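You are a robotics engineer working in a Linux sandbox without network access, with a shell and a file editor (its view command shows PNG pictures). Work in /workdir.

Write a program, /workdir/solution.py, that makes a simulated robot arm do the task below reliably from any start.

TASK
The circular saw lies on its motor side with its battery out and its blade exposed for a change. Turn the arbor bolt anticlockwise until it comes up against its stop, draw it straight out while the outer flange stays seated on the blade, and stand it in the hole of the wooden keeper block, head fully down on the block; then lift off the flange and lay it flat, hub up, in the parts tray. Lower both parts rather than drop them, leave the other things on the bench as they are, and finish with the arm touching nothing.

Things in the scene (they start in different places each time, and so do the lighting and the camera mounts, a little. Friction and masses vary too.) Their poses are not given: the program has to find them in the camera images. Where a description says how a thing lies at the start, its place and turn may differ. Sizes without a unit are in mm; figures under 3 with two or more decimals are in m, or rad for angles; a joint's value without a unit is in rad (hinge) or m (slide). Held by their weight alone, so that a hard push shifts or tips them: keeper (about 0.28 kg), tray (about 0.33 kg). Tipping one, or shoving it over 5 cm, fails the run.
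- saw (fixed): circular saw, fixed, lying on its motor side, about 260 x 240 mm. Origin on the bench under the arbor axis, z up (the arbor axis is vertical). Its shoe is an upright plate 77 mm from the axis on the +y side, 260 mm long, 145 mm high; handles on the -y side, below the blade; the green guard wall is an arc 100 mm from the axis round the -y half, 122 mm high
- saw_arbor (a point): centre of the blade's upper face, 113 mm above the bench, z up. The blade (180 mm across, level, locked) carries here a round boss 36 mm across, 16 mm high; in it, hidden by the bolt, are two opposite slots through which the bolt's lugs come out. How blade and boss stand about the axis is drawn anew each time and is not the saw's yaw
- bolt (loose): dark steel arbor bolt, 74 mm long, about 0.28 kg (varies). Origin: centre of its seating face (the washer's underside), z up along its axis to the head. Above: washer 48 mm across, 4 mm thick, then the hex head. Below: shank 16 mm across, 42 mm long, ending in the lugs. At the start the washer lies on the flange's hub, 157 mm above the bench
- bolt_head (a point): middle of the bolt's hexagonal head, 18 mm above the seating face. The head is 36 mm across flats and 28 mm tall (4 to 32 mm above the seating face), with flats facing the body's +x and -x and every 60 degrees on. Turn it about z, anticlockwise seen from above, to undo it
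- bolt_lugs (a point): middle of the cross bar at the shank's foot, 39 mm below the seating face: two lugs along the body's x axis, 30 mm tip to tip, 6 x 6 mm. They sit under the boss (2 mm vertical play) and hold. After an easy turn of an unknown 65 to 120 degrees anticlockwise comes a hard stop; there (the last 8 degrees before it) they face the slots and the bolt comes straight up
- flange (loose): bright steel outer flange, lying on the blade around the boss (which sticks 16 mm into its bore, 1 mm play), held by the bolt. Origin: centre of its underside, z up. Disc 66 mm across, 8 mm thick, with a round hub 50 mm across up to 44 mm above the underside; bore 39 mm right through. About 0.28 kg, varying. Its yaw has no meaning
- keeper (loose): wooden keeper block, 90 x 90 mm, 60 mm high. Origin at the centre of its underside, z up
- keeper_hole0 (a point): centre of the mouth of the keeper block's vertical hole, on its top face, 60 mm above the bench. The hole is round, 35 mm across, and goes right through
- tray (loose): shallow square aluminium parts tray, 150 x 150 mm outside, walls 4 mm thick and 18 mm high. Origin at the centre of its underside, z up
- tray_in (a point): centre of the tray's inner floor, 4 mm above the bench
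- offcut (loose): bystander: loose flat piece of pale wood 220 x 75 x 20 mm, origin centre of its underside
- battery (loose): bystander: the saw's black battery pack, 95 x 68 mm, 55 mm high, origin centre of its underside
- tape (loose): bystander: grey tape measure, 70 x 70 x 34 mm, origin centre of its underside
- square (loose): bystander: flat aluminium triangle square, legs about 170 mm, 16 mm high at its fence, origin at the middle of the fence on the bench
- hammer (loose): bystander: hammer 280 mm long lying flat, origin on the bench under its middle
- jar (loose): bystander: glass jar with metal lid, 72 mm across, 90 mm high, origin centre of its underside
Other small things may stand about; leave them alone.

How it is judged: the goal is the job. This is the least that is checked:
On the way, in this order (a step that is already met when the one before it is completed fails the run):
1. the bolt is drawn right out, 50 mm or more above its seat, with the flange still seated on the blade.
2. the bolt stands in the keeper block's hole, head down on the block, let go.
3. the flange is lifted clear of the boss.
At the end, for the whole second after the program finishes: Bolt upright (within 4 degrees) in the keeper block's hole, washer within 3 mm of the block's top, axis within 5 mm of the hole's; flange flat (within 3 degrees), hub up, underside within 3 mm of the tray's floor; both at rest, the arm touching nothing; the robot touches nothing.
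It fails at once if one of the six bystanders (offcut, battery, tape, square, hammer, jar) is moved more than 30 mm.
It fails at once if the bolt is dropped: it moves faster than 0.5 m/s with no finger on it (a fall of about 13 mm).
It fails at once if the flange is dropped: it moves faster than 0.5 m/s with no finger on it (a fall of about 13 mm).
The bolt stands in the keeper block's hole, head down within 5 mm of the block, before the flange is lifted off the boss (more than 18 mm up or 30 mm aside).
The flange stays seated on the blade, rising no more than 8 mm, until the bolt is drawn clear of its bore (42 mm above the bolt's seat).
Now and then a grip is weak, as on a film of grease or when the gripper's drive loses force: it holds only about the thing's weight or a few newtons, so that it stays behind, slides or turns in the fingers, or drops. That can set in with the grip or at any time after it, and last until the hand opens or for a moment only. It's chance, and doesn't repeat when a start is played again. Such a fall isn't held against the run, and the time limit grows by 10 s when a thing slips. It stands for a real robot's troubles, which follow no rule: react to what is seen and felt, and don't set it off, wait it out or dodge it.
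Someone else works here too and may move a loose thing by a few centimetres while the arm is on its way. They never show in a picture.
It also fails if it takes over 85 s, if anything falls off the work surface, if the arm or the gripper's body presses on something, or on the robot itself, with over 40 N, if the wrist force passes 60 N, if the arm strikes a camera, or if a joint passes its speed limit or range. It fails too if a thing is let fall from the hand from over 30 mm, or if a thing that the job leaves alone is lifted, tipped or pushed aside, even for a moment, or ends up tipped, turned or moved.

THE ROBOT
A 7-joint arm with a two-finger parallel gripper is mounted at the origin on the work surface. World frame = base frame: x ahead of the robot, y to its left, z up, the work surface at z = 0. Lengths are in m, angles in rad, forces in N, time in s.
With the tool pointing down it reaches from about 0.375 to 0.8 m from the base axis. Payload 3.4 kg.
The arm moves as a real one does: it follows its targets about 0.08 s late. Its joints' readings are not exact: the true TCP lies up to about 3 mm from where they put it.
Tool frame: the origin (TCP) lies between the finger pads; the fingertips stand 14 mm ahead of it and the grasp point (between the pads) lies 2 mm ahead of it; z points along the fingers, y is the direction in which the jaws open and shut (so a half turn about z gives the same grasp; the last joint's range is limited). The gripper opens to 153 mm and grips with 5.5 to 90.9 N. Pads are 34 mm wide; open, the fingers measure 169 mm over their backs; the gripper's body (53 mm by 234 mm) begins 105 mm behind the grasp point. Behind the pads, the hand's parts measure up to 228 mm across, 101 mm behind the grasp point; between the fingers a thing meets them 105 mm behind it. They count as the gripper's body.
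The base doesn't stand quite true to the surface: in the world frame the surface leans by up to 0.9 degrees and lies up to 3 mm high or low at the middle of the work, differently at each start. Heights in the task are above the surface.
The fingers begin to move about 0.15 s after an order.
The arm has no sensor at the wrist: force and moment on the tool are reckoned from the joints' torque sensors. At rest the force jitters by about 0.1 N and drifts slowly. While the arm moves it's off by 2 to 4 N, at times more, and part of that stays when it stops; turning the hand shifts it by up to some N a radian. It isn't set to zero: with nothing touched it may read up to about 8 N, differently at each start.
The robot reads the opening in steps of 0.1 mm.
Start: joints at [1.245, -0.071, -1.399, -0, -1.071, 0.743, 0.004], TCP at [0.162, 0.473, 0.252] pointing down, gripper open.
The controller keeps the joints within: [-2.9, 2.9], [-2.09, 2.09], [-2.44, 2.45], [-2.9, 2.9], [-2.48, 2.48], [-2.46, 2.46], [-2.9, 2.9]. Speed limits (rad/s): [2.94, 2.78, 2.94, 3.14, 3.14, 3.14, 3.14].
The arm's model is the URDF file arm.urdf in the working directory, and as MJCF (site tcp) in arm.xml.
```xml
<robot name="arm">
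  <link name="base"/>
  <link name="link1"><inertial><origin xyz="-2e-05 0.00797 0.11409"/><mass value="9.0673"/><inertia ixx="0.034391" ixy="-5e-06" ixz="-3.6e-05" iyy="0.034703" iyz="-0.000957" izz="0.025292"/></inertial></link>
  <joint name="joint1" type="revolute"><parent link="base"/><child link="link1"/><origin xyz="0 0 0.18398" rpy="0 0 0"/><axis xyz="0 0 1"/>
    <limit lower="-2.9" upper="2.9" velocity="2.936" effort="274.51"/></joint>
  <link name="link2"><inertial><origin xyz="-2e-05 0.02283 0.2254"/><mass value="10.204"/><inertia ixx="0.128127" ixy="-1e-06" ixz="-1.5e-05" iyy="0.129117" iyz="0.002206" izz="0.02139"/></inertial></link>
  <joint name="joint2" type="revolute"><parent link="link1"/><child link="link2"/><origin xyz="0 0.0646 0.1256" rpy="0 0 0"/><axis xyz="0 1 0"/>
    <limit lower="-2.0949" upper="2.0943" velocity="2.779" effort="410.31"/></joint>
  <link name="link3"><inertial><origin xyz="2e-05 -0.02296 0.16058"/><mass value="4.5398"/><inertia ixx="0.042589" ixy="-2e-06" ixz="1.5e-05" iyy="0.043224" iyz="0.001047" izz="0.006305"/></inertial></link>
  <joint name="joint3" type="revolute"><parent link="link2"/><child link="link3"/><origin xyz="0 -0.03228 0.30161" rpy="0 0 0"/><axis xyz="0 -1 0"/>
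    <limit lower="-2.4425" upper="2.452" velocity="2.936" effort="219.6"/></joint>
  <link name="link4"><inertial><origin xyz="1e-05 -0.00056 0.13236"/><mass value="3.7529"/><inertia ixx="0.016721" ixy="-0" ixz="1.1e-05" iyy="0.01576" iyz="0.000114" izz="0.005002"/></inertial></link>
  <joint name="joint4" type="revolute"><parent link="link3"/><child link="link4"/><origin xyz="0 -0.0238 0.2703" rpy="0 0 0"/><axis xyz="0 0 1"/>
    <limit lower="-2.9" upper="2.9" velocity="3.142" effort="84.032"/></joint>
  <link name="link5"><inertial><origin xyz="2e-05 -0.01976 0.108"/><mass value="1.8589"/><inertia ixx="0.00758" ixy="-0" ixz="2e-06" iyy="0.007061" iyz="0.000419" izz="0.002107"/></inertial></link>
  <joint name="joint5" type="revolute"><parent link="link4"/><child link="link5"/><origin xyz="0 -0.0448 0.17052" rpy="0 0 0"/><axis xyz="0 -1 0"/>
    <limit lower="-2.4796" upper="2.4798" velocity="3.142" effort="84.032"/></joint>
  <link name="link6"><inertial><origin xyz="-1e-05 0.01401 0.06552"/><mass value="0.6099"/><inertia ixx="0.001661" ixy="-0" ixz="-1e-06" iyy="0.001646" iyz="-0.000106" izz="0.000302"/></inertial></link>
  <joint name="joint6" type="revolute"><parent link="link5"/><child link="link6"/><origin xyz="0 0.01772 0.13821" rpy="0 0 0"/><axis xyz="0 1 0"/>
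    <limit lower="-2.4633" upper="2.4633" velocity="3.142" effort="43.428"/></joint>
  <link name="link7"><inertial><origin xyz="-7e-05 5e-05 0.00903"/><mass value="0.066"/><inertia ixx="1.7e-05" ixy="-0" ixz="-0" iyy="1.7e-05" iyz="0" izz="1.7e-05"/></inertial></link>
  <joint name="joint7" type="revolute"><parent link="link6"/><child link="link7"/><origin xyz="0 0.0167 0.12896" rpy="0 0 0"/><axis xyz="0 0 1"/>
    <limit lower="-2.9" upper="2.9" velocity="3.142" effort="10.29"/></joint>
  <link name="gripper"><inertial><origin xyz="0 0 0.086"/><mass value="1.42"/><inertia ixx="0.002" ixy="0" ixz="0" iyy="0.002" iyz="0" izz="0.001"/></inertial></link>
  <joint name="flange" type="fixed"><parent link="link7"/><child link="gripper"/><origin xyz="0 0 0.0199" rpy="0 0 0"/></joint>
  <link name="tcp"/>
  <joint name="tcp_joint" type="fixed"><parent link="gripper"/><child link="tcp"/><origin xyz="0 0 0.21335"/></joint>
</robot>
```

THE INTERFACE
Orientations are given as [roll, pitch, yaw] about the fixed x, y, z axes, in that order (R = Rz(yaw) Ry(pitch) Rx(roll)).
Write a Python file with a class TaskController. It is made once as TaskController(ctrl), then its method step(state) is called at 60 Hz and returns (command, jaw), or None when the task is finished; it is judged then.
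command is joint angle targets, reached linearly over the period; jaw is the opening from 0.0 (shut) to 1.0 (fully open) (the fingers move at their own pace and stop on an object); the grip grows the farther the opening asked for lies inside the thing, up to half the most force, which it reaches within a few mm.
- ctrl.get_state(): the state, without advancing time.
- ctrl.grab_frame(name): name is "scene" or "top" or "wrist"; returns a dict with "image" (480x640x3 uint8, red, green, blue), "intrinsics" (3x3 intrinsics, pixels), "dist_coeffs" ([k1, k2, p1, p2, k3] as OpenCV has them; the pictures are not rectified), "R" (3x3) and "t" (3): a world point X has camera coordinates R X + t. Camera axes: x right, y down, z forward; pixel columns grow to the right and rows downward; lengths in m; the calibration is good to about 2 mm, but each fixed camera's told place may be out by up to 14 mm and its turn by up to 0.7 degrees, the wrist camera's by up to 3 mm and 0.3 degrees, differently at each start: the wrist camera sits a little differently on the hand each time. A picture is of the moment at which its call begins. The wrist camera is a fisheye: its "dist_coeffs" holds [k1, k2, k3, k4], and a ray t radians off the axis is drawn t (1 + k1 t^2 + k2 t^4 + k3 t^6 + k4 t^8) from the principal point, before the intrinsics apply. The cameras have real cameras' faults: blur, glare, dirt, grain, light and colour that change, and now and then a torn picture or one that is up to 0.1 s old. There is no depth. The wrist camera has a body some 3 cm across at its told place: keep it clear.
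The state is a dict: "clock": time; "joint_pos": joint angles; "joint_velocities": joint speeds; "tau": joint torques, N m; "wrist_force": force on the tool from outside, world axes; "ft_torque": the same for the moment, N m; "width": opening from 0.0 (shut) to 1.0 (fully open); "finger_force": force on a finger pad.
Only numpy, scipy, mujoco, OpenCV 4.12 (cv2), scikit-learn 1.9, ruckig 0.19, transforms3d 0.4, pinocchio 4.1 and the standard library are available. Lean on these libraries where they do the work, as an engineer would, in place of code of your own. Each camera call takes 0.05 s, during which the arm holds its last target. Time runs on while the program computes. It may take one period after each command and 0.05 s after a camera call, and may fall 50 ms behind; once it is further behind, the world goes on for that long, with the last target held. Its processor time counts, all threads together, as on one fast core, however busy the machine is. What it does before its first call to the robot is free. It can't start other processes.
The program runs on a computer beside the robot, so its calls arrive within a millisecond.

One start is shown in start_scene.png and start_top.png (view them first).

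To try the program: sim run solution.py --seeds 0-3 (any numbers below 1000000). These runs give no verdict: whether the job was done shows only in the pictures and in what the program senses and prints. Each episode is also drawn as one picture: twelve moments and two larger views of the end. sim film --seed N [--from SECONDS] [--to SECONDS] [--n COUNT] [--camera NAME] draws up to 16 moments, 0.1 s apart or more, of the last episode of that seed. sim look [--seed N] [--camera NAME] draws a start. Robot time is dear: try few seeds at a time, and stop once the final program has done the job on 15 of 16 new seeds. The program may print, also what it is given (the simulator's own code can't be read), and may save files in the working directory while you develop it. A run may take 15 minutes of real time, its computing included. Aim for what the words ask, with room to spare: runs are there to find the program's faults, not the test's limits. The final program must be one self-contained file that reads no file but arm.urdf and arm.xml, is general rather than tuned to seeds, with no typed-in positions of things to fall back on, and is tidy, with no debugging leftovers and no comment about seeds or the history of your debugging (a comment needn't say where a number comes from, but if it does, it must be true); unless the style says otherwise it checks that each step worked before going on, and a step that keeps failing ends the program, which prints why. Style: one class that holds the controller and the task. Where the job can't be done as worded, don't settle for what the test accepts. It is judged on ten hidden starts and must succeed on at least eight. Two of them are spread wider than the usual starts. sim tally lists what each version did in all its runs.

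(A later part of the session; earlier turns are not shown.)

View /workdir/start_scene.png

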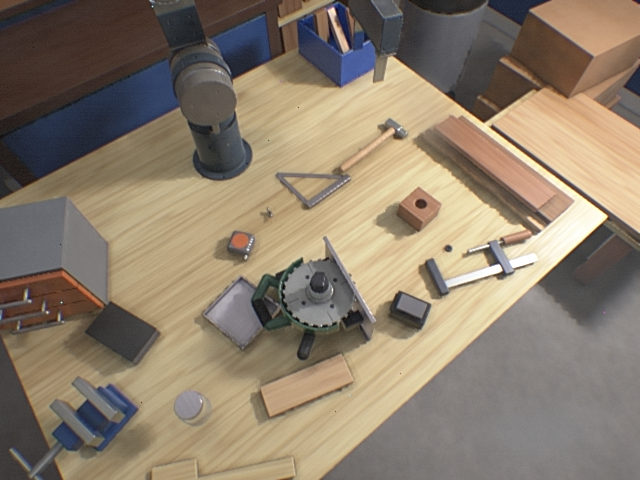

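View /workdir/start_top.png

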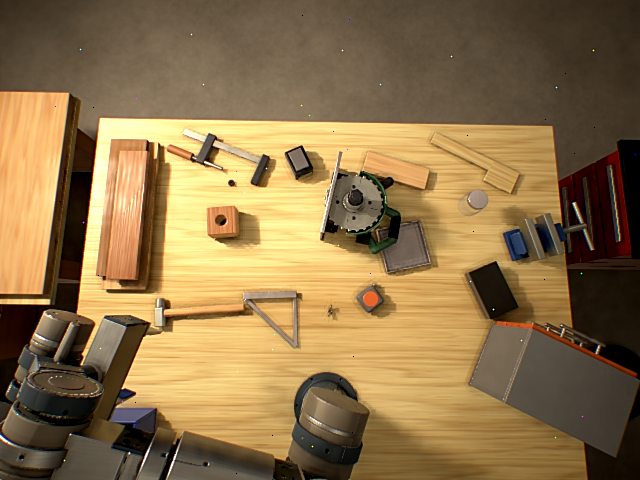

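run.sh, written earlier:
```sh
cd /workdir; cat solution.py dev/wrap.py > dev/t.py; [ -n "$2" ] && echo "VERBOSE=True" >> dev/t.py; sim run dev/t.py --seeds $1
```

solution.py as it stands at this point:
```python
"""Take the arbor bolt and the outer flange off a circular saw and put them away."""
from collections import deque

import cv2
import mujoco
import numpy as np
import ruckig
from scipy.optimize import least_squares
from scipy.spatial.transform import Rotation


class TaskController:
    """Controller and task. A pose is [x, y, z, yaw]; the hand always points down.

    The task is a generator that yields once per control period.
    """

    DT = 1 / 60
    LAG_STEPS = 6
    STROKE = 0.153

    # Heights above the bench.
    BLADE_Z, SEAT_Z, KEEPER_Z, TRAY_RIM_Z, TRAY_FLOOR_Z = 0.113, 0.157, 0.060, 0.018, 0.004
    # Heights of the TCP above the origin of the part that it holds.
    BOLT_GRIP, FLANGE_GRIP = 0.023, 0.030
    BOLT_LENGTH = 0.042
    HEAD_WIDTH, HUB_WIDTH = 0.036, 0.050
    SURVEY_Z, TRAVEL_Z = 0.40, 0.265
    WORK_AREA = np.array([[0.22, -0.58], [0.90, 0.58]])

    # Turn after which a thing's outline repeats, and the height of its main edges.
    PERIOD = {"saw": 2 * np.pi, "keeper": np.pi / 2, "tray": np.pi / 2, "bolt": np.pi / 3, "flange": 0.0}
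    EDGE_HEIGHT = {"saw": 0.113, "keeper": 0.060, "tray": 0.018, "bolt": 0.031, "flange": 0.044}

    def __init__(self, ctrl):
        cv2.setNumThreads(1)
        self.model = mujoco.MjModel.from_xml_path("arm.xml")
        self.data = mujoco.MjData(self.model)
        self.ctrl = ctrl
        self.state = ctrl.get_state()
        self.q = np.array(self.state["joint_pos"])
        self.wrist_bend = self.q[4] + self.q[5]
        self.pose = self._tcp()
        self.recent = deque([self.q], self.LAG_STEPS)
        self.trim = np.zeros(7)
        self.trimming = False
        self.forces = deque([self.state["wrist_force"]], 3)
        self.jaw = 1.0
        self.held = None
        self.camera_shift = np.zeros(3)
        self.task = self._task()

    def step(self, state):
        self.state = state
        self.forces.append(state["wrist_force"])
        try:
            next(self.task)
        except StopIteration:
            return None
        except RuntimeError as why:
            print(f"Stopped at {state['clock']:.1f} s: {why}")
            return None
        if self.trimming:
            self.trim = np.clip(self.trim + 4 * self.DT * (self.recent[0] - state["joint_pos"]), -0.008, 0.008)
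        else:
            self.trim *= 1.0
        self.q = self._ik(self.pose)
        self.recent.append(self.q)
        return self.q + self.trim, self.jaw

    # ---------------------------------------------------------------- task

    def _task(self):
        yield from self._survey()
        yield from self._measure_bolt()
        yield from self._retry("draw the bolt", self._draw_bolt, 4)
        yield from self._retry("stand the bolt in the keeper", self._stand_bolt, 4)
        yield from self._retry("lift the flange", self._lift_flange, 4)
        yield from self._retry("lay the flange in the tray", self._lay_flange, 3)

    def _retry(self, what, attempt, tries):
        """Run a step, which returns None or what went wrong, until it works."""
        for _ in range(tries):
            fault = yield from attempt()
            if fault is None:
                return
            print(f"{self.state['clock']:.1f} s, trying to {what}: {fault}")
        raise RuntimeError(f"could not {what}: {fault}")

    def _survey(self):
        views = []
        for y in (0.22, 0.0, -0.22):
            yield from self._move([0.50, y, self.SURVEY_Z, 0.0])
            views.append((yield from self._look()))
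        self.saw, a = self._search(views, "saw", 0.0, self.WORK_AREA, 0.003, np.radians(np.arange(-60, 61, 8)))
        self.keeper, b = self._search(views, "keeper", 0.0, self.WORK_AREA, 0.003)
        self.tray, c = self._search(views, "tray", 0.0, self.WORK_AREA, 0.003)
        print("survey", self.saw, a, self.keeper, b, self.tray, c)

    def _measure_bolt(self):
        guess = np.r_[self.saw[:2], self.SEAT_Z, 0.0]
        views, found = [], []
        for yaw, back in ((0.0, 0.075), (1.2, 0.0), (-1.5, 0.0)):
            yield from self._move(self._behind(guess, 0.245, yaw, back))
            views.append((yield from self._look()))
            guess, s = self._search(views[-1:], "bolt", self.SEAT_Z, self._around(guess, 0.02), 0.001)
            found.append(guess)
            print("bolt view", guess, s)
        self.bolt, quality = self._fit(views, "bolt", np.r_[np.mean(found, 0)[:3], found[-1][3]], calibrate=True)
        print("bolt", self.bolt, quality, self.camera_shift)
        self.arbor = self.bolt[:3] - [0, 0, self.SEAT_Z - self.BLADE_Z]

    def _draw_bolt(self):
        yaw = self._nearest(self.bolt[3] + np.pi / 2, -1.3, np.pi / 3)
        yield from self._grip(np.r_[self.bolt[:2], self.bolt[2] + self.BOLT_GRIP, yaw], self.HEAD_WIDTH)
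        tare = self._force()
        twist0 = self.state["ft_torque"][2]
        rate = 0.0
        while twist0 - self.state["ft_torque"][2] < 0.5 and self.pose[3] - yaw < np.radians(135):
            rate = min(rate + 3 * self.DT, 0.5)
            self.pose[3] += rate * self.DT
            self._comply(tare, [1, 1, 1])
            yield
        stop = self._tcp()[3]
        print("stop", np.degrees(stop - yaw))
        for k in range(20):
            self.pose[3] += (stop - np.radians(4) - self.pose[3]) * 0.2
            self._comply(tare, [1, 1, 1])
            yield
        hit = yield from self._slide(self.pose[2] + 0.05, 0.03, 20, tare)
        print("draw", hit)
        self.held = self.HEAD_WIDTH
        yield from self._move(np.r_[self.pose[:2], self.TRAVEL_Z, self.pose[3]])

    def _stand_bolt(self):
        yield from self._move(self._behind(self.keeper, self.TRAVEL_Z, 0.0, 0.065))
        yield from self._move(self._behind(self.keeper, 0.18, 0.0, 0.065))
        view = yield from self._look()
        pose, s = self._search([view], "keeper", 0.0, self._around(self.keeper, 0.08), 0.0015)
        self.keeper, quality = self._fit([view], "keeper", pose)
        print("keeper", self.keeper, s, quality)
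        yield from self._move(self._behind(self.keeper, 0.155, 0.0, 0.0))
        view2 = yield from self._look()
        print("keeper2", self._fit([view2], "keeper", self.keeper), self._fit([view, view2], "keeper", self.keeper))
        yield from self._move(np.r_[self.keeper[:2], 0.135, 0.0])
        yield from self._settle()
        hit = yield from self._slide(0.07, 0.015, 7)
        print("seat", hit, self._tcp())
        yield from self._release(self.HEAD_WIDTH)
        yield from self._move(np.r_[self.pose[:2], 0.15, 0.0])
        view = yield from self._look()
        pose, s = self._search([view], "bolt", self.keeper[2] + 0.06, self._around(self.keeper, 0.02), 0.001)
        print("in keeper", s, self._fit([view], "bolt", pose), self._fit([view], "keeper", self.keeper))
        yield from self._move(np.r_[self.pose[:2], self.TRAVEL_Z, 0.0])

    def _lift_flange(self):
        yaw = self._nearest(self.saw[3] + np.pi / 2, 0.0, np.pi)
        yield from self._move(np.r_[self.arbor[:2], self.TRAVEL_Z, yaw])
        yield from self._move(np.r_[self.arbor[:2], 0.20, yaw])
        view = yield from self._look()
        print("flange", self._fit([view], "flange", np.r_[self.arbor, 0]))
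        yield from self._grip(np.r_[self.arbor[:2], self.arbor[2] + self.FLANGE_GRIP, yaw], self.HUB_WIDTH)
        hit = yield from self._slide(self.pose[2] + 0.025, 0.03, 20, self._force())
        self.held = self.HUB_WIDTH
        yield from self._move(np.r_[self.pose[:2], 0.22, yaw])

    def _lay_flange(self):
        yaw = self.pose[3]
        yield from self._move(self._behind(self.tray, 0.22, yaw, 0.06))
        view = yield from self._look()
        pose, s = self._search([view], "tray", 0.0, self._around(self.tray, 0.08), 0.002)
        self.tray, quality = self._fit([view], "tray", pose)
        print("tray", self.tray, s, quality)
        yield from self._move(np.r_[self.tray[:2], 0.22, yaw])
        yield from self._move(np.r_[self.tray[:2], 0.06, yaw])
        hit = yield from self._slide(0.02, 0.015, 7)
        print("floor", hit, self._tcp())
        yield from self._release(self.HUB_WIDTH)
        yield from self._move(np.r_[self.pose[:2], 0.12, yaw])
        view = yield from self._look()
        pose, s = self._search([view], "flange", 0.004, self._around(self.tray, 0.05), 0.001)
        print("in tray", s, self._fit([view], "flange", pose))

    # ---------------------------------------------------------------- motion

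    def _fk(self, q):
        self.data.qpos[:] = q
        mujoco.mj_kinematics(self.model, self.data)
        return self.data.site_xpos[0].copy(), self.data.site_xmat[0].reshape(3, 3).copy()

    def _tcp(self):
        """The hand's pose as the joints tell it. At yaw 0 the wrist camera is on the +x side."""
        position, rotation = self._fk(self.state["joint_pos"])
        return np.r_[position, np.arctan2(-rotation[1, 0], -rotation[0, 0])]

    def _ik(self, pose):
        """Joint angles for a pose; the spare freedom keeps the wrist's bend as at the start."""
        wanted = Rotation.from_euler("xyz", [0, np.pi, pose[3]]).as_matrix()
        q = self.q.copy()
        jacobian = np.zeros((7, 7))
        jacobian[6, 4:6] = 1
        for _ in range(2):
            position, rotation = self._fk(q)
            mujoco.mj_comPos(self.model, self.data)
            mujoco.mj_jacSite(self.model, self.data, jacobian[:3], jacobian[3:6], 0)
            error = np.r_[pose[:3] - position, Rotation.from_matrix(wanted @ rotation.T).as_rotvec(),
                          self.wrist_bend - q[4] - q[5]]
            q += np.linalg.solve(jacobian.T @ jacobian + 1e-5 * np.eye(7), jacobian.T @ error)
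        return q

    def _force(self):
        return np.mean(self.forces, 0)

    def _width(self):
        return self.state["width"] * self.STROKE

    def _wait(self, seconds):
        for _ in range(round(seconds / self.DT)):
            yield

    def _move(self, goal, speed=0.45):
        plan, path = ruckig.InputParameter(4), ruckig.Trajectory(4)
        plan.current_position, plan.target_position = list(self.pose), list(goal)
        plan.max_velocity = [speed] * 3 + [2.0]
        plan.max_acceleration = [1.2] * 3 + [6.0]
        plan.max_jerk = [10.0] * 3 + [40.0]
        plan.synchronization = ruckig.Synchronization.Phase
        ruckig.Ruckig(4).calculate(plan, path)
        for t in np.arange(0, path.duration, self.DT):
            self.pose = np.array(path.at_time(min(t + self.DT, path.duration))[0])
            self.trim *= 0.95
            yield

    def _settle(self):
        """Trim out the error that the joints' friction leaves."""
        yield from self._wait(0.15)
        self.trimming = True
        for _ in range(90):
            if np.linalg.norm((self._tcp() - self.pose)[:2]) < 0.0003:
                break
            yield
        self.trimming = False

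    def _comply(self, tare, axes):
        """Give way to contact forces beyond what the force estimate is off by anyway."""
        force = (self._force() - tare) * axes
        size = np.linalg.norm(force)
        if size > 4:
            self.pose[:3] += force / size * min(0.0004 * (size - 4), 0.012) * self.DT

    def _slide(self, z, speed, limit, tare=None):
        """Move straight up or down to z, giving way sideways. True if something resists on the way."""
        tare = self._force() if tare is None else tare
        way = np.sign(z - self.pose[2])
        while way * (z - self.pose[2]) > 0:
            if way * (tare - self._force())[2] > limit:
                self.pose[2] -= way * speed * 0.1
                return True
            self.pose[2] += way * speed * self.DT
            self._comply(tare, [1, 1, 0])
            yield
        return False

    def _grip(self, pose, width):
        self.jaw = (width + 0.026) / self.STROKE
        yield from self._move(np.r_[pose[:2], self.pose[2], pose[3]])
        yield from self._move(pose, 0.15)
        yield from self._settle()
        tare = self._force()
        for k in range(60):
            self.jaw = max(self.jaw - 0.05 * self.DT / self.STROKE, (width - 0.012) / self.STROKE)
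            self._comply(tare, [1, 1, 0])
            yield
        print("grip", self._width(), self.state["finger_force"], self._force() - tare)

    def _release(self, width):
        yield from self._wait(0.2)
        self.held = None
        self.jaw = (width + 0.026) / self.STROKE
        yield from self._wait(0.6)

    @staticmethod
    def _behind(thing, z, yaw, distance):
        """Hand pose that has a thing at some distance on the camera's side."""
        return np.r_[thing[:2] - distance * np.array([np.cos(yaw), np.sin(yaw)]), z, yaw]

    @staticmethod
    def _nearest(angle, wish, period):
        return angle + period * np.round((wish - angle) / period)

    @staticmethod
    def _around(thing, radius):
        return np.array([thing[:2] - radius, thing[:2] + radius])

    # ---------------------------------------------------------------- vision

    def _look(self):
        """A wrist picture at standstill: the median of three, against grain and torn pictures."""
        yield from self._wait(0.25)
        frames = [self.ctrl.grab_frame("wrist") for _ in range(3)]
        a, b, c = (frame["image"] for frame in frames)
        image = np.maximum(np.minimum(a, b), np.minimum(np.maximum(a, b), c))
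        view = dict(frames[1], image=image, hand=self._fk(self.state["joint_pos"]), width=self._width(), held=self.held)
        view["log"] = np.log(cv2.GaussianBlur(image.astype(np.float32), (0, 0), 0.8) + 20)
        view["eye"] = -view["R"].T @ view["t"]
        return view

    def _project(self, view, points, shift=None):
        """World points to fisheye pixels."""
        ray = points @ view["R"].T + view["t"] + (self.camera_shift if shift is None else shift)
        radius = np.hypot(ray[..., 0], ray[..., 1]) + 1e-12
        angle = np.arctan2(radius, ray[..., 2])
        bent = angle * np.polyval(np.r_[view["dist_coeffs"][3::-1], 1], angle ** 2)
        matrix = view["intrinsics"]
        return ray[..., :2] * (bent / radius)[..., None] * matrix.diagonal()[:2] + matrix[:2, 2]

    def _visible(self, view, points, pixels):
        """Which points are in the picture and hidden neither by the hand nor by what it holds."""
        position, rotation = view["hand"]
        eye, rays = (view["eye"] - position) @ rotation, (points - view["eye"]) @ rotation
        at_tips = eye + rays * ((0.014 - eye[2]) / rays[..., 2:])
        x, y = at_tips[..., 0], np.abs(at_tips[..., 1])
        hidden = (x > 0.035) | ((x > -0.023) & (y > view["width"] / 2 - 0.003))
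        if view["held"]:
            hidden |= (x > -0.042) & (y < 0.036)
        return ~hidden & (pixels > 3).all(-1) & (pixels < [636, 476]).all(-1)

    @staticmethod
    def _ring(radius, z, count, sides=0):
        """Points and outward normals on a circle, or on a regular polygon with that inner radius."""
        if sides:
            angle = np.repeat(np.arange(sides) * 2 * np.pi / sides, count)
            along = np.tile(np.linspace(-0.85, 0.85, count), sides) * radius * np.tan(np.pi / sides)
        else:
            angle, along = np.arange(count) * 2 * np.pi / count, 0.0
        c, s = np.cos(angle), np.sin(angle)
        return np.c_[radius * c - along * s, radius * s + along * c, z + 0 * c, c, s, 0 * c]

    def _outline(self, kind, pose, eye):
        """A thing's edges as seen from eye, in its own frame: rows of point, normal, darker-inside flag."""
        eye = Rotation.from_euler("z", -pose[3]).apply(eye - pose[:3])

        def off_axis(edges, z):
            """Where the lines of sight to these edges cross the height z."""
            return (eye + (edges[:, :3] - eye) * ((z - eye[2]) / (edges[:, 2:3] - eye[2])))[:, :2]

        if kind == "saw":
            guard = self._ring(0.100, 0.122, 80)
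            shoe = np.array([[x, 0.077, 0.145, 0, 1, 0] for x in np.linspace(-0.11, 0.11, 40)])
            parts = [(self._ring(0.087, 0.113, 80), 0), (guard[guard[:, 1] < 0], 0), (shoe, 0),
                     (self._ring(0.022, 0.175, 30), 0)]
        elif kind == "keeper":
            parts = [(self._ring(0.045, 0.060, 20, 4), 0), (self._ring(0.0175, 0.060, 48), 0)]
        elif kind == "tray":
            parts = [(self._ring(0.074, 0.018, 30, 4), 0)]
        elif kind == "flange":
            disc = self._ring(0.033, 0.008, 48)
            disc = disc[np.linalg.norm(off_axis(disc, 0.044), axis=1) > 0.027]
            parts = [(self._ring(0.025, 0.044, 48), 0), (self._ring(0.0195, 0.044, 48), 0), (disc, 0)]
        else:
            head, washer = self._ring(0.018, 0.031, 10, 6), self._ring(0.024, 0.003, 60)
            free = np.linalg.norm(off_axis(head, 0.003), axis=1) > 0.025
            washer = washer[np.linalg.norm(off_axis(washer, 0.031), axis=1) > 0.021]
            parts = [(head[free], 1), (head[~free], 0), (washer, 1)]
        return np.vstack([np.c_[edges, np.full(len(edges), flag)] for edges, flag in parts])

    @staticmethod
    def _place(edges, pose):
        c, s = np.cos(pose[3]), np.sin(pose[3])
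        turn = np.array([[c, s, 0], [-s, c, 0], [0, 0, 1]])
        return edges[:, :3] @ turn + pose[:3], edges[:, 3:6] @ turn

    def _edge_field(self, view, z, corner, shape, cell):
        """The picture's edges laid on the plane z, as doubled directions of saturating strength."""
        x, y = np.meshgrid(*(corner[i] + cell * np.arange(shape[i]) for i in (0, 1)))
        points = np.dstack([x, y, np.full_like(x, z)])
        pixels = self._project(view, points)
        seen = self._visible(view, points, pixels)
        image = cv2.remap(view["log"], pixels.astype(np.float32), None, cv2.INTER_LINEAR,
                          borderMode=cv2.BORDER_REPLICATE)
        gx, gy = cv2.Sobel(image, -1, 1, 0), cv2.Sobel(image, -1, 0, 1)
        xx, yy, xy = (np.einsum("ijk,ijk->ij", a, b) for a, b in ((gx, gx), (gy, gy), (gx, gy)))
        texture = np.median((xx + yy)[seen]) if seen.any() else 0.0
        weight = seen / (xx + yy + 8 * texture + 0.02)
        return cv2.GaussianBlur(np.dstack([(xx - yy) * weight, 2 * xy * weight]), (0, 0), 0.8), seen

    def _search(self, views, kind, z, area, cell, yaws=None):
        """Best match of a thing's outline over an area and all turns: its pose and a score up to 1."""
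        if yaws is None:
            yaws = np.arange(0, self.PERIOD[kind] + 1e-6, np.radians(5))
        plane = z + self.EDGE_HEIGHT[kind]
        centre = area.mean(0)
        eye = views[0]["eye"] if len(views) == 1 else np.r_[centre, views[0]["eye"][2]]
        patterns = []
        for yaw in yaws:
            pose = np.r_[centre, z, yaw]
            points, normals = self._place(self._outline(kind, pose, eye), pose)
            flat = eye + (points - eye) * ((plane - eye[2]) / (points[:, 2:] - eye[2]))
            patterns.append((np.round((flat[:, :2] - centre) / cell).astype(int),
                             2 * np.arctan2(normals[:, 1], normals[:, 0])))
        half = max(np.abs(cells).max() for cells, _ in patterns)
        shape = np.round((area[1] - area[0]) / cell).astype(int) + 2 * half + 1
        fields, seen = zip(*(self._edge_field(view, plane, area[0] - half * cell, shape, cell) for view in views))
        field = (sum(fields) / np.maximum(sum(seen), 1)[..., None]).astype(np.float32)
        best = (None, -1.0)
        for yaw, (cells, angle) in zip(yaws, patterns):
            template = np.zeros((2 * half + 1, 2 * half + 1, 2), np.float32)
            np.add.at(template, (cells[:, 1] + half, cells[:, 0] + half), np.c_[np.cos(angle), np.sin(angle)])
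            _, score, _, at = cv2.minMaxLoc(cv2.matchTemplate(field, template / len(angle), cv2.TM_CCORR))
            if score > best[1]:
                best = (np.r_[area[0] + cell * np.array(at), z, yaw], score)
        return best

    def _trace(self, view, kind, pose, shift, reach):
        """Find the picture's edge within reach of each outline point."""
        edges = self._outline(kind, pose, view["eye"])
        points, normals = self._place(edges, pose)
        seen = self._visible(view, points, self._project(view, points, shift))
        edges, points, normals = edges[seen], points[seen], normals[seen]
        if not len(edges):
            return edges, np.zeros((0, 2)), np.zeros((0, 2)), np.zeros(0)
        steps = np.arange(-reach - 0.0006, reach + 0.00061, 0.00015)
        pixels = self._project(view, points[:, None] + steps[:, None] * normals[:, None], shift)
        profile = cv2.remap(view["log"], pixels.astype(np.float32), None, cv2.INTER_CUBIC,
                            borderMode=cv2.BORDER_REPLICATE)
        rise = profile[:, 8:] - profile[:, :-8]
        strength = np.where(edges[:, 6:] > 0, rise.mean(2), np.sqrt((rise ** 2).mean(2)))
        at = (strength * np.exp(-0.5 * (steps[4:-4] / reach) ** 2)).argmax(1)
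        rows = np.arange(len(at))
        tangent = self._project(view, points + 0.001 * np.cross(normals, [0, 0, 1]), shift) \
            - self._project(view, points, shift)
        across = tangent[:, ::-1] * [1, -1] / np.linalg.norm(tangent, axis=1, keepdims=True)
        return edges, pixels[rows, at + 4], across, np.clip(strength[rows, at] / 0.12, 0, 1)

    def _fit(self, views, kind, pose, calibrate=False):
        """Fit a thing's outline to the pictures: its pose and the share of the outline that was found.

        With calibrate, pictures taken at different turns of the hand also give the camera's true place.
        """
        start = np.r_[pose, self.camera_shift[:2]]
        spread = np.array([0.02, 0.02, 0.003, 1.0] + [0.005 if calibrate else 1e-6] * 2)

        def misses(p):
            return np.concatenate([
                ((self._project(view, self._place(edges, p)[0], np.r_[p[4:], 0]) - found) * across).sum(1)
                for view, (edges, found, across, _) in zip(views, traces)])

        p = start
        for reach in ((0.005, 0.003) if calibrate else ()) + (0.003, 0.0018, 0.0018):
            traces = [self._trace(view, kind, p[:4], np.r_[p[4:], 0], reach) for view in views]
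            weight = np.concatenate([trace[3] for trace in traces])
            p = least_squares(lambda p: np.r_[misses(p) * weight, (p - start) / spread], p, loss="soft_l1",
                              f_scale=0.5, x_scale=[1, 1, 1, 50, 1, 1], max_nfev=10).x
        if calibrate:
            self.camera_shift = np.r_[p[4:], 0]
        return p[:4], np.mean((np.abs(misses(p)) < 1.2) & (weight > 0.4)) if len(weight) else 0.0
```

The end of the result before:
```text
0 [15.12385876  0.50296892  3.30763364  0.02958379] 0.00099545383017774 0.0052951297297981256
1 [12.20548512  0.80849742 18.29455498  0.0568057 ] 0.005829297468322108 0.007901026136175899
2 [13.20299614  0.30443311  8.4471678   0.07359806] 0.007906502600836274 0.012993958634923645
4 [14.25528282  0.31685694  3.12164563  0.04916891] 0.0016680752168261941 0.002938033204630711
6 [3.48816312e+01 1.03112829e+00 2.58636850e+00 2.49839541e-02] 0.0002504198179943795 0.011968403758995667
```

```bash
cd /workdir; python - <<'E'
s=open('solution.py').read()
a=s.index("    def _task(self):"); b=s.index("    # ---------------------------------------------------------------- motion")
s=s[:a]+'''    def _task(self):
        yield from self._retry("find the saw, the keeper and the tray", self._survey, 2)
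        yield from self._retry("measure the bolt", self._measure_bolt, 3)
        yield from self._retry("put the bolt in the keeper", self._put_bolt_away, 6)
        yield from self._retry("put the flange in the tray", self._put_flange_away, 6)
        print(f"Done at {self.state['clock']:.1f} s")

    def _retry(self, what, attempt, tries):
        """Run a step, which returns None or what went wrong, until it works."""
        for _ in range(tries):
            fault = yield from attempt()
            if fault is None:
                return
            print(f"At {self.state['clock']:.1f} s, trying to {what}: {fault}")
        raise RuntimeError(f"could not {what}: {fault}")

    def _survey(self):
        """Find the things roughly, from a row of wrist pictures across the work area."""
        views = []
        for y in (0.22, 0.0, -0.22):
            yield from self._move([0.50, y, self.SURVEY_Z, 0.0])
            views.append((yield from self._look()))
        saw, _ = self._search(views, "saw", 0.0, self.WORK_AREA, 0.003, np.radians(np.arange(-180, 180, 10)))
        self.saw, saw_score = self._search(views, "saw", 0.0, self._around(saw, 0.015), 0.003,
                                           saw[3] + np.radians(np.arange(-10, 11, 2)))
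        self.keeper, keeper_score = self._search(views, "keeper", 0.0, self.WORK_AREA, 0.003)
        self.tray, tray_score = self._search(views, "tray", 0.0, self.WORK_AREA, 0.003)
        for name, score in (("saw", saw_score), ("keeper", keeper_score), ("tray", tray_score)):
            if score < 0.25:
                return f"no {name} in the pictures"

    def _measure_bolt(self):
        """Measure the seated bolt from three sides, which also calibrates the wrist camera."""
        guess = np.r_[self.saw[:2], self.SEAT_Z, 0.0]
        views, matches = [], []
        for yaw, back in ((0.0, 0.075), (1.3, 0.0), (-1.4, 0.0)):
            yield from self._move(self._behind(guess, 0.245, yaw, back))
            views.append((yield from self._look()))
            guess, score = self._search(views[-1:], "bolt", self.SEAT_Z, self._around(guess, 0.02), 0.001)
            matches.append((score, guess))
        guess = np.r_[np.mean([pose[:3] for _, pose in matches], 0), max(matches, key=lambda m: m[0])[1][3]]
        self.bolt, found = self._fit(views, "bolt", guess, calibrate=True)
        if found < 0.4:
            self.camera_shift = np.zeros(3)
            return "its outline does not fit the pictures"
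        self.arbor = self.bolt[:3] - [0, 0, self.SEAT_Z - self.BLADE_Z]

    def _put_bolt_away(self):
        if not self._holding():
            fault = yield from self._take_bolt()
            if fault:
                yield from self._withdraw()
                return fault
        return (yield from self._stand_bolt())

    def _take_bolt(self):
        bolt, self.bolt = self.bolt, None
        if bolt is None:
            bolt = yield from self._find("bolt", [self.arbor + [0, 0, self.SEAT_Z - self.BLADE_Z],
                                                  self.keeper[:3] + [0, 0, self.KEEPER_Z]])
        if bolt is None:
            return "the bolt is neither on the arbor nor in the keeper"
        on_arbor = np.linalg.norm(bolt[:2] - self.arbor[:2]) < 0.02
        yaw = self._nearest(bolt[3] + np.pi / 2, -1.3 if on_arbor else self.saw[3], np.pi / 3)
        fault = yield from self._grip(np.r_[bolt[:2], bolt[2] + self.BOLT_GRIP, yaw], self.HEAD_WIDTH)
        if on_arbor and not fault:
            fault = yield from self._turn_to_stop()
        return fault or (yield from self._lift(self.BOLT_LENGTH + 0.004, self.BOLT_CARRY_Z))

    def _turn_to_stop(self):
        """Turn anticlockwise until the torque jumps, then ease back into the middle of the release window."""
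        tare, start, rate = self._force(), self.pose[3], 0.0
        # The torque reading drifts as the hand turns, so it is compared with its recent past.
        past = deque([self.state["ft_torque"][2]] * 30, 30)
        while np.median(past) - np.mean(list(past)[-2:]) < 0.6 and self._width() < self.held + 0.001:
            if self.pose[3] - start > np.radians(140):
                return "the bolt's stop was not felt"
            rate = min(rate + 3 * self.DT, 0.45)
            self.pose[3] += rate * self.DT
            self._comply(tare, [1, 1, 1])
            yield
            past.append(self.state["ft_torque"][2])
        eased = self._tcp()[3] - np.radians(4)
        print("stop", np.degrees(self._tcp()[3] - start))
        for _ in range(20):
            self.pose[3] += (eased - self.pose[3]) * 0.25
            self._comply(tare, [1, 1, 1])
            yield

    def _stand_bolt(self):
        # The hand stands off along the saw's shoe, never towards it.
        yaw = self._nearest(self.saw[3], 0.0, np.pi)
        yield from self._move(self._behind(self.keeper, self.BOLT_CARRY_Z, yaw, 0.07))
        yield from self._move(self._behind(self.keeper, 0.215, yaw, 0.07))
        view = yield from self._look()
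        if not self._holding():
            return "the bolt slipped out on the way"
        guess, score = self._search([view], "keeper", 0.0, self._around(self.keeper, 0.08), 0.0015)
        if score < 0.25:
            return "the keeper is not in sight"
        self.keeper, _ = self._fit([view], "keeper", guess)
        seated = self.keeper[2] + self.KEEPER_Z + self.BOLT_GRIP
        yield from self._move(np.r_[self.keeper[:2], self.pose[2], yaw])
        yield from self._move(np.r_[self.keeper[:2], seated + self.BOLT_LENGTH + 0.022, yaw])
        if (yield from self._has_moved("keeper", self.keeper)):
            yield from self._rise(self.BOLT_CARRY_Z)
            return "the keeper has been moved"
        yield from self._settle()
        touched = yield from self._set_down(seated)
        print("seat", self._tcp()[2] - seated)
        if self._holding() and (not touched or self._tcp()[2] > seated + 0.028):
            yield from self._rise(self.BOLT_CARRY_Z)
            return "the bolt missed the hole"
        yield from self._withdraw(0.20)

        yield from self._move(self._behind(self.keeper, 0.20, yaw, 0.07))
        view = yield from self._look()
        block, _ = self._locate(view, "block", self.keeper[:3], 0.06)
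        bolt, found = self._locate(view, "bolt", block[:3] + [0, 0, self.KEEPER_Z], 0.015)
        self.keeper = block
        yield from self._rise(self.BOLT_CARRY_Z - 0.03)
        if found < 0.4:
            return "the bolt is not seen standing in the keeper"
        if np.linalg.norm(bolt[:2] - block[:2]) > 0.004:
            return "the bolt stands off the hole's centre"

    def _put_flange_away(self):
        # The hand's long side stays parallel to the saw's shoe, which is higher than it at the tray.
        yaw = self._nearest(self.saw[3] + np.pi / 2, 0.0, np.pi)
        if not self._holding():
            fault = yield from self._take_flange(yaw)
            if fault:
                yield from self._withdraw()
                return fault
        return (yield from self._lay_flange(yaw))

    def _take_flange(self, yaw):
        flange = yield from self._find("flange", [self.arbor, self.tray[:3] + [0, 0, self.TRAY_FLOOR_Z]], yaw)
        if flange is None:
            return "the flange is neither on the blade nor in the tray"
        if np.linalg.norm(flange[:2] - self.arbor[:2]) < 0.004:
            flange = self.arbor
        fault = yield from self._grip(np.r_[flange[:2], flange[2] + self.FLANGE_GRIP, yaw], self.HUB_WIDTH)
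        return fault or (yield from self._lift(0.02, self.FLANGE_CARRY_Z))

    def _lay_flange(self, yaw):
        yield from self._move(self._behind(self.tray, self.FLANGE_CARRY_Z, yaw, 0.06))
        view = yield from self._look()
        if not self._holding():
            return "the flange slipped out on the way"
        tray, score = self._search([view], "tray", 0.0, self._around(self.tray, 0.08), 0.002)
        if score < 0.2:
            return "the tray is not in sight"
        self.tray = tray
        seated = self.TRAY_FLOOR_Z + self.FLANGE_GRIP
        yield from self._move(np.r_[tray[:2], self.FLANGE_CARRY_Z, yaw])
        yield from self._move(np.r_[tray[:2], seated + 0.04, yaw])
        if (yield from self._has_moved("tray", tray)):
            yield from self._rise(self.FLANGE_CARRY_Z)
            return "the tray has been moved"
        touched = yield from self._set_down(seated)
        print("floor", self._tcp()[2] - seated)
        if self._holding() and (not touched or (yield from self._has_moved("tray", tray))):
            yield from self._rise(self.FLANGE_CARRY_Z)
            return "the flange missed the tray's floor"
        yield from self._withdraw(0.17)

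        view = yield from self._look()
        self.tray, _ = self._search([view], "tray", 0.0, self._around(tray, 0.06), 0.002)
        flange, found = self._locate(view, "flange", np.r_[self.tray[:2], self.TRAY_FLOOR_Z], 0.04)
        if found < 0.3:
            return "the flange is not seen lying in the tray"

    def _find(self, kind, places, yaw=0.0):
        """Look for an upright part at each of some places in turn."""
        for place in places:
            yield from self._rise(0.235)
            yield from self._move(self._behind(place, 0.235, yaw, 0.02))
            view = yield from self._look()
            pose, found = self._locate(view, kind, place, 0.04)
            if found > 0.45:
                return pose

    def _has_moved(self, kind, pose):
        """Whether the thing under the hand now matches clearly better somewhere else."""
        view = yield from self._look()
        _, here = self._search([view], kind, pose[2], self._around(pose, 0.006), 0.002, pose[3:])
        _, best = self._search([view], kind, pose[2], self._around(pose, 0.06), 0.002)
        return best > 1.5 * here + 0.03

    # ---------------------------------------------------------------- handling

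    def _holding(self):
        return self.held is not None and self._width() > self.held - 0.005

    def _grip(self, pose, width):
        """Come down over a part and close on it, giving way sideways."""
        self.held, self.jaw = None, (width + self.FINGER_GAP) / self.STROKE
        yield from self._move(np.r_[pose[:2], self.pose[2], pose[3]])
        yield from self._move(pose + [0, 0, 0.04, 0])
        tare = self._force()
        if (yield from self._move(pose, 0.05, lambda: self._force()[2] - tare[2] > 12)):
            return "the fingers struck something"
        yield from self._settle()
        tare = self._force()
        for _ in range(54):
            self.jaw = max(self.jaw - 0.05 * self.DT / self.STROKE, (width - 0.012) / self.STROKE)
            self._comply(tare, [1, 1, 0])
            yield
        print("grip", self._width(), self.state["finger_force"], self._force() - tare)
        if abs(self._width() - width) > 0.003:
            return f"the fingers closed to {1000 * self._width():.0f} mm"
        if self.state["finger_force"] < 20:
            return "the grip is weak"
        self.held = self._width()

    def _lift(self, depth, z):
        """Draw the held part out of its seat by feel, then raise the hand to z."""
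        start = self.pose[2]
        if (yield from self._slide(start + 0.005, 0.010, 12)) or (yield from self._slide(start + depth, 0.03, 15)):
            yield from self._slide(start, 0.015, 12)
            return "it is caught"
        if self._holding():
            yield from self._rise(z)
        if not self._holding():
            return "it slipped out of the fingers"

    def _set_down(self, z):
        """Lower the held part until it is supported, which is expected with the TCP at z."""
        return (yield from self._slide(z + 0.008, 0.018, 8)) or (yield from self._slide(z - 0.015, 0.008, 6))

    def _withdraw(self, z=0.235):
        """Open the fingers and rise."""
        yield from self._wait(0.2)
        self.held = None
        self.jaw = (max(self._width(), self.jaw * self.STROKE + 0.012) + self.FINGER_GAP) / self.STROKE
        yield from self._wait(0.5)
        yield from self._rise(z)

'''+s[b:]
a=s.index("    def _grip(self, pose, width):\n        self.jaw"); b=s.index("    @staticmethod\n    def _behind")
s=s[:a]+s[b:]
a=s.index("    def _move("); b=s.index("    def _settle")
s=s[:a]+'''    def _move(self, goal, speed=0.45, abort=None):
        """Straight move, with a jerk low enough not to set the arm swinging. True if aborted."""
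        plan, path = ruckig.InputParameter(4), ruckig.Trajectory(4)
        plan.current_position, plan.target_position = list(self.pose), list(goal)
        plan.max_velocity = [speed] * 3 + [1.8]
        plan.max_acceleration = [1.0] * 3 + [5.0]
        plan.max_jerk = [3.0] * 3 + [30.0]
        plan.synchronization = ruckig.Synchronization.Phase
        ruckig.Ruckig(4).calculate(plan, path)
        for t in np.arange(0, path.duration, self.DT):
            if abort and abort():
                self.pose[2] = self._tcp()[2] + 0.002
                return True
            self.pose = np.array(path.at_time(min(t + self.DT, path.duration))[0])
            self.trim *= 0.95
            yield
        return False

    def _rise(self, z):
        if z > self.pose[2]:
            yield from self._move(np.r_[self.pose[:2], z, self.pose[3]])

'''+s[b:]
s=s.replace('''    def _slide(self, z, speed, limit, tare=None):''','''    def _slide(self, z, speed, limit):''').replace("tare = self._force() if tare is None else tare","tare = self._force()")
s=s.replace('''        else:
            self.trim *= 1.0
''','')
s=s.replace("SURVEY_Z, TRAVEL_Z = 0.40, 0.265","FINGER_GAP = 0.024\n    SURVEY_Z, BOLT_CARRY_Z, FLANGE_CARRY_Z = 0.40, 0.26, 0.215")
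s=s.replace('''    PERIOD = {"saw": 2 * np.pi, "keeper": np.pi / 2, "tray": np.pi / 2, "bolt": np.pi / 3, "flange": 0.0}
    EDGE_HEIGHT = {"saw": 0.113, "keeper": 0.060, "tray": 0.018, "bolt": 0.031, "flange": 0.044}''','''    PERIOD = {"keeper": np.pi / 2, "block": np.pi / 2, "tray": np.pi / 2, "bolt": np.pi / 3, "flange": 0.0}
    EDGE_HEIGHT = {"saw": 0.113, "keeper": 0.060, "block": 0.060, "tray": 0.018, "bolt": 0.031, "flange": 0.044}''')
s=s.replace('''        elif kind == "tray":''','''        elif kind == "block":
            parts = [(self._ring(0.045, 0.060, 20, 4), 0)]
        elif kind == "tray":''')
s=s.replace('''    def _trace(''','''    def _locate(self, view, kind, place, radius):
        """Search near a place, then fit: the pose and the share of the outline that was found."""
        guess, _ = self._search([view], kind, place[2], self._around(place, radius), 0.001)
        return self._fit([view], kind, guess)

    def _trace(''')
s=s.replace("hidden |= (x > -0.042) & (y < 0.036)","hidden |= (x > -0.012 - view[\"held\"] / 2) & (y < 0.036)")
s=s.replace("        self.camera_shift = np.zeros(3)\n        self.task","        self.camera_shift = np.zeros(3)\n        self.saw = self.arbor = self.bolt = self.keeper = self.tray = None\n        self.task")
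open('solution.py','w').write(s)
E
sh dev/run.sh 0-3 v
```

```text
seed 0: ran (54.66 s, 0.89 s of it while the program computed)
  peaks (forces smoothed over 0.04 s; joint_speed as a share of its limit): {'wrist_N': 11.56, 'joint_speed': 0.81}
  printed:
    key bb6caf39
       5.3 search saw 3 [ 0.505  -0.103   0.     -0.3491] s=0.42
       5.3 search saw 3 [ 0.505  -0.103   0.     -0.3491] s=0.35
       5.3 search keeper 3 [0.511  0.233  0.     1.4835] s=0.69
       5.3 search tray 3 [ 0.541  -0.382   0.      0.0873] s=0.69
       7.7 search bolt 1 [ 0.506  -0.101   0.157   0.6109] s=0.70
       9.3 search bolt 1 [ 0.507  -0.104   0.157   0.6981] s=0.75
       11.8 search bolt 1 [ 0.507  -0.098   0.157   0.6981] s=0.67
       11.8 fit bolt 3 [ 0.5079 -0.1007  0.1572  0.7183] q=0.80 [0.0002 0.0025 0.    ]
    grip 0.03611960758665794 45.447799768298864 [ 0.0365 -0.1225 -0.4422]
    stop 107.20330932599086
       25.4 search keeper 1 [0.5165 0.2325 0.     1.4835] s=0.81
       25.4 fit keeper 1 [ 0.5165  0.2316 -0.0011  1.4927] q=0.73 
       27.6 search keeper 1 [ 0.5165  0.2316 -0.0011  1.4927] s=0.15
       27.6 search keeper 1 [ 0.5165  0.2316 -0.0011  1.4835] s=0.23
    seat 0.004340697196112089
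       34.5 search block 1 [ 0.5165  0.2306 -0.0011  1.4835] s=0.73
       34.5 fit block 1 [0.5166 0.2307 0.001  1.4932] q=0.95 
       34.5 search bolt 1 [0.5176 0.2317 0.061  0.0873] s=0.59
       34.5 fit bolt 1 [0.517  0.2316 0.0578 0.101 ] q=0.86 
       37.7 search flange 1 [ 0.5069 -0.0997  0.1132  0.    ] s=0.58
       37.7 fit flange 1 [ 0.5074 -0.1     0.1136 -0.1659] q=0.72 
    grip 0.049312230215827334 45.44800897577943 [ 0.3939  0.6252 -1.6298]
       45.0 search tray 1 [ 0.541  -0.382   0.      0.0873] s=0.60
       47.4 search tray 1 [ 0.543  -0.382   0.      0.0873] s=0.29
       47.4 search tray 1 [ 0.541  -0.378   0.      0.0873] s=0.36
    floor -0.001961682009865573
       51.0 search tray 1 [ 0.543  -0.382   0.      0.0873] s=0.27
       51.0 search tray 1 [ 0.543  -0.38    0.      0.0873] s=0.33
       53.2 search tray 1 [ 0.541  -0.382   0.      0.0873] s=0.56
       53.2 search flange 1 [ 0.541 -0.381  0.004  0.   ] s=0.35
       53.2 fit flange 1 [ 0.5409 -0.3809  0.004  -0.0474] q=0.45 
    Done at 53.2 s
seed 1: ran (54.26 s, 0.92 s of it while the program computed)
  peaks (forces smoothed over 0.04 s; joint_speed as a share of its limit): {'wrist_N': 8.14, 'joint_speed': 0.71}
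  printed:
    key 515cfb12
       5.3 search saw 3 [ 0.484  -0.091   0.      0.3491] s=0.42
       5.3 search saw 3 [ 0.484  -0.091   0.      0.3142] s=0.38
       5.3 search keeper 3 [ 0.622 -0.331  0.     1.309] s=0.49
       5.3 search tray 3 [0.529  0.377  0.     0.2618] s=0.65
       7.7 search bolt 1 [ 0.486  -0.09    0.157   0.5236] s=0.66
       9.3 search bolt 1 [ 0.485  -0.095   0.157   0.5236] s=0.66
       11.8 search bolt 1 [ 0.489  -0.091   0.157   0.5236] s=0.58
       11.8 fit bolt 3 [ 0.4875 -0.093   0.1561  0.5318] q=0.75 [-0.0024  0.002   0.    ]
    grip 0.035863440156965326 45.32282641972415 [-0.2625  0.2669  1.0819]
    stop 94.80449459776715
       24.6 search keeper 1 [ 0.6245 -0.3345  0.      1.309 ] s=0.53
       24.6 fit keeper 1 [ 0.6249 -0.3345 -0.0049  1.3354] q=0.77 
       26.9 search keeper 1 [ 0.6249 -0.3345 -0.0049  1.3354] s=0.22
       26.9 search keeper 1 [ 0.6249 -0.3345 -0.0049  1.309 ] s=0.23
    seat 0.0030178264827417367
       34.0 search block 1 [ 0.6239 -0.3345 -0.0049  1.309 ] s=0.61
       34.0 fit block 1 [ 0.6236 -0.3344 -0.0026  1.3331] q=0.90 
       34.0 search bolt 1 [ 0.6246 -0.3344  0.0574  0.8727] s=0.55
       34.0 fit bolt 1 [ 0.6245 -0.3343  0.0527  0.8609] q=0.88 
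       37.0 search flange 1 [ 0.4875 -0.093   0.1121  0.    ] s=0.57
       37.0 fit flange 1 [ 0.4873 -0.0929  0.1125  0.1855] q=0.90 
    grip 0.04956839764551994 45.40705437437282 [-0.4504  0.376  -1.3947]
       44.7 search tray 1 [0.531  0.385  0.     0.2618] s=0.61
       47.1 search tray 1 [0.533  0.383  0.     0.2618] s=0.30
       47.1 search tray 1 [0.533  0.383  0.     0.2618] s=0.34
    floor -0.0016732812938705377
       50.6 search tray 1 [0.533  0.383  0.     0.2618] s=0.26
       50.6 search tray 1 [0.533  0.383  0.     0.2618] s=0.30
       52.8 search tray 1 [0.533  0.381  0.     0.2618] s=0.49
       52.8 search flange 1 [0.532 0.384 0.004 0.   ] s=0.42
       52.8 fit flange 1 [0.5314 0.3846 0.0038 0.2015] q=0.84 
    Done at 52.8 s
seed 2: ran (59.09 s, 0.91 s of it while the program computed)
  peaks (forces smoothed over 0.04 s; joint_speed as a share of its limit): {'wrist_N': 10.2, 'joint_speed': 0.57}; upsets: ['keeper was moved 19 mm at 26.0 s']
  printed:
    key dddf5a49
       5.3 search saw 3 [ 0.637   0.005   0.     -0.3491] s=0.40
       5.3 search saw 3 [ 0.637   0.008   0.     -0.2793] s=0.35
       5.3 search keeper 3 [ 0.472  -0.382   0.      1.2217] s=0.43
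       5.3 search tray 3 [0.472  0.329  0.     0.1745] s=0.64
       7.9 search bolt 1 [0.636  0.006  0.157  0.0873] s=0.61
       9.5 search bolt 1 [0.638 0.004 0.157 0.   ] s=0.63
       12.0 search bolt 1 [0.637 0.008 0.157 0.   ] s=0.50
       12.0 fit bolt 3 [0.6382 0.0057 0.1538 0.0087] q=0.75 [0.0004 0.0028 0.    ]
    grip 0.035863440156965326 45.449253238984966 [ 0.3096  0.2208 -0.7596]
    stop 86.58989559250408
       24.6 search keeper 1 [ 0.473  -0.384   0.      1.2217] s=0.61
       24.6 fit keeper 1 [ 0.4729 -0.3836 -0.0118  1.254 ] q=0.82 
       26.8 search keeper 1 [ 0.4709 -0.3876 -0.0118  1.254 ] s=0.04
       26.8 search keeper 1 [ 0.4909 -0.3936 -0.0118  1.309 ] s=0.36
    At 28.1 s, trying to put the bolt in the keeper: the keeper has been moved
       30.0 search keeper 1 [ 0.4904 -0.3931  0.      1.2217] s=0.60
       30.0 fit keeper 1 [ 0.4904 -0.3929 -0.0109  1.2481] q=0.83 
       32.3 search keeper 1 [ 0.4944 -0.3949 -0.0109  1.2481] s=0.14
       32.3 search keeper 1 [ 0.4924 -0.3949 -0.0109  1.309 ] s=0.19
    seat 0.0037230788795450664
       39.3 search block 1 [ 0.4894 -0.3939 -0.0109  1.2217] s=0.65
       39.3 fit block 1 [ 0.4898 -0.3938 -0.0082  1.2514] q=0.90 
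       39.3 search bolt 1 [ 0.4898 -0.3928  0.0518  0.2618] s=0.59
       39.3 fit bolt 1 [ 0.4895 -0.393   0.047   0.2781] q=0.88 
       42.5 search flange 1 [0.6372 0.0077 0.1098 0.    ] s=0.59
       42.5 fit flange 1 [0.6382 0.0071 0.1105 0.1755] q=0.83 
    grip 0.04879989535644211 45.449680794916105 [ 0.1468 -0.0929 -2.4234]
       49.7 search tray 1 [0.47   0.331  0.     0.1745] s=0.67
       52.1 search tray 1 [0.468  0.331  0.     0.1745] s=0.31
       52.1 search tray 1 [0.47   0.331  0.     0.1745] s=0.40
    floor -0.00016566326128869546
       55.4 search tray 1 [0.468  0.331  0.     0.1745] s=0.29
       55.4 search tray 1 [0.47   0.331  0.     0.1745] s=0.36
       57.6 search tray 1 [0.47   0.331  0.     0.1745] s=0.63
       57.6 search flange 1 [0.471 0.332 0.004 0.   ] s=0.30
       57.6 fit flange 1 [ 0.4706  0.3319  0.0039 -0.1486] q=0.75 
    Done at 57.6 s
seed 3: ran (53.42 s, 0.82 s of it while the program computed)
  peaks (forces smoothed over 0.04 s; joint_speed as a share of its limit): {'wrist_N': 9.79, 'joint_speed': 0.57}; upsets: ['keeper was moved 25 mm at 22.3 s']
  printed:
    key c15e4135
       5.3 search saw 3 [0.625  0.014  0.     0.3491] s=0.42
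       5.3 search saw 3 [0.625  0.017  0.     0.2793] s=0.34
       5.3 search keeper 3 [0.379  0.248  0.     0.0873] s=0.56
       5.3 search tray 3 [ 0.55  -0.226  0.     1.309] s=0.60
       7.8 search bolt 1 [0.626  0.015  0.157  0.4363] s=0.67
       9.4 search bolt 1 [0.625  0.013  0.157  0.3491] s=0.68
       11.9 search bolt 1 [0.626  0.015  0.157  0.4363] s=0.59
       11.9 fit bolt 3 [0.6258 0.0142 0.1564 0.3817] q=0.75 [-0.0002  0.0009  0.    ]
    grip 0.035863440156965326 45.33210213499842 [-0.9975  0.1317 -0.1266]
    stop 76.71238308610545
       24.0 search keeper 1 [0.3665 0.27   0.     0.0873] s=0.68
       24.0 fit keeper 1 [ 0.3662  0.2698 -0.0028  0.1029] q=0.89 
       26.2 search keeper 1 [ 0.3682  0.2698 -0.0028  0.1029] s=0.16
       26.2 search keeper 1 [ 0.3722  0.2698 -0.0028  0.0873] s=0.22
    seat 5.33008412163527e-05
       33.6 search block 1 [ 0.3662  0.2688 -0.0028  0.0873] s=0.65
       33.6 fit block 1 [ 0.3664  0.2692 -0.0028  0.1028] q=0.99 
       33.6 search bolt 1 [0.3664 0.2702 0.0572 0.8727] s=0.54
       33.6 fit bolt 1 [0.3664 0.2704 0.0485 0.8233] q=0.89 
       36.7 search flange 1 [0.6258 0.0132 0.1124 0.    ] s=0.60
       36.7 fit flange 1 [ 0.6262  0.0137  0.1128 -0.1449] q=0.84 
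    grip 0.04956839764551994 45.40161041819374 [-0.397 -0.063 -1.674]
       43.7 search tray 1 [ 0.552 -0.228  0.     1.309] s=0.62
       46.1 search tray 1 [ 0.55  -0.228  0.     1.309] s=0.30
       46.1 search tray 1 [ 0.55  -0.228  0.     1.309] s=0.34
    floor -0.0026421475986022347
       49.7 search tray 1 [ 0.548 -0.228  0.     1.309] s=0.28
       49.7 search tray 1 [ 0.55  -0.228  0.     1.309] s=0.32
       52.0 search tray 1 [ 0.552 -0.228  0.     1.309] s=0.61
       52.0 search flange 1 [ 0.552 -0.229  0.004  0.   ] s=0.41
       52.0 fit flange 1 [ 0.5516 -0.2291  0.0045 -0.1231] q=0.77 
    Done at 52.0 s
seed 0 drawn, picture: /workdir/pics/film_12_0.png
seed 1 drawn, picture: /workdir/pics/film_12_1.png
seed 2 drawn, picture: /workdir/pics/film_12_2.png
seed 3 drawn, picture: /workdir/pics/film_12_3.png
4 run
```

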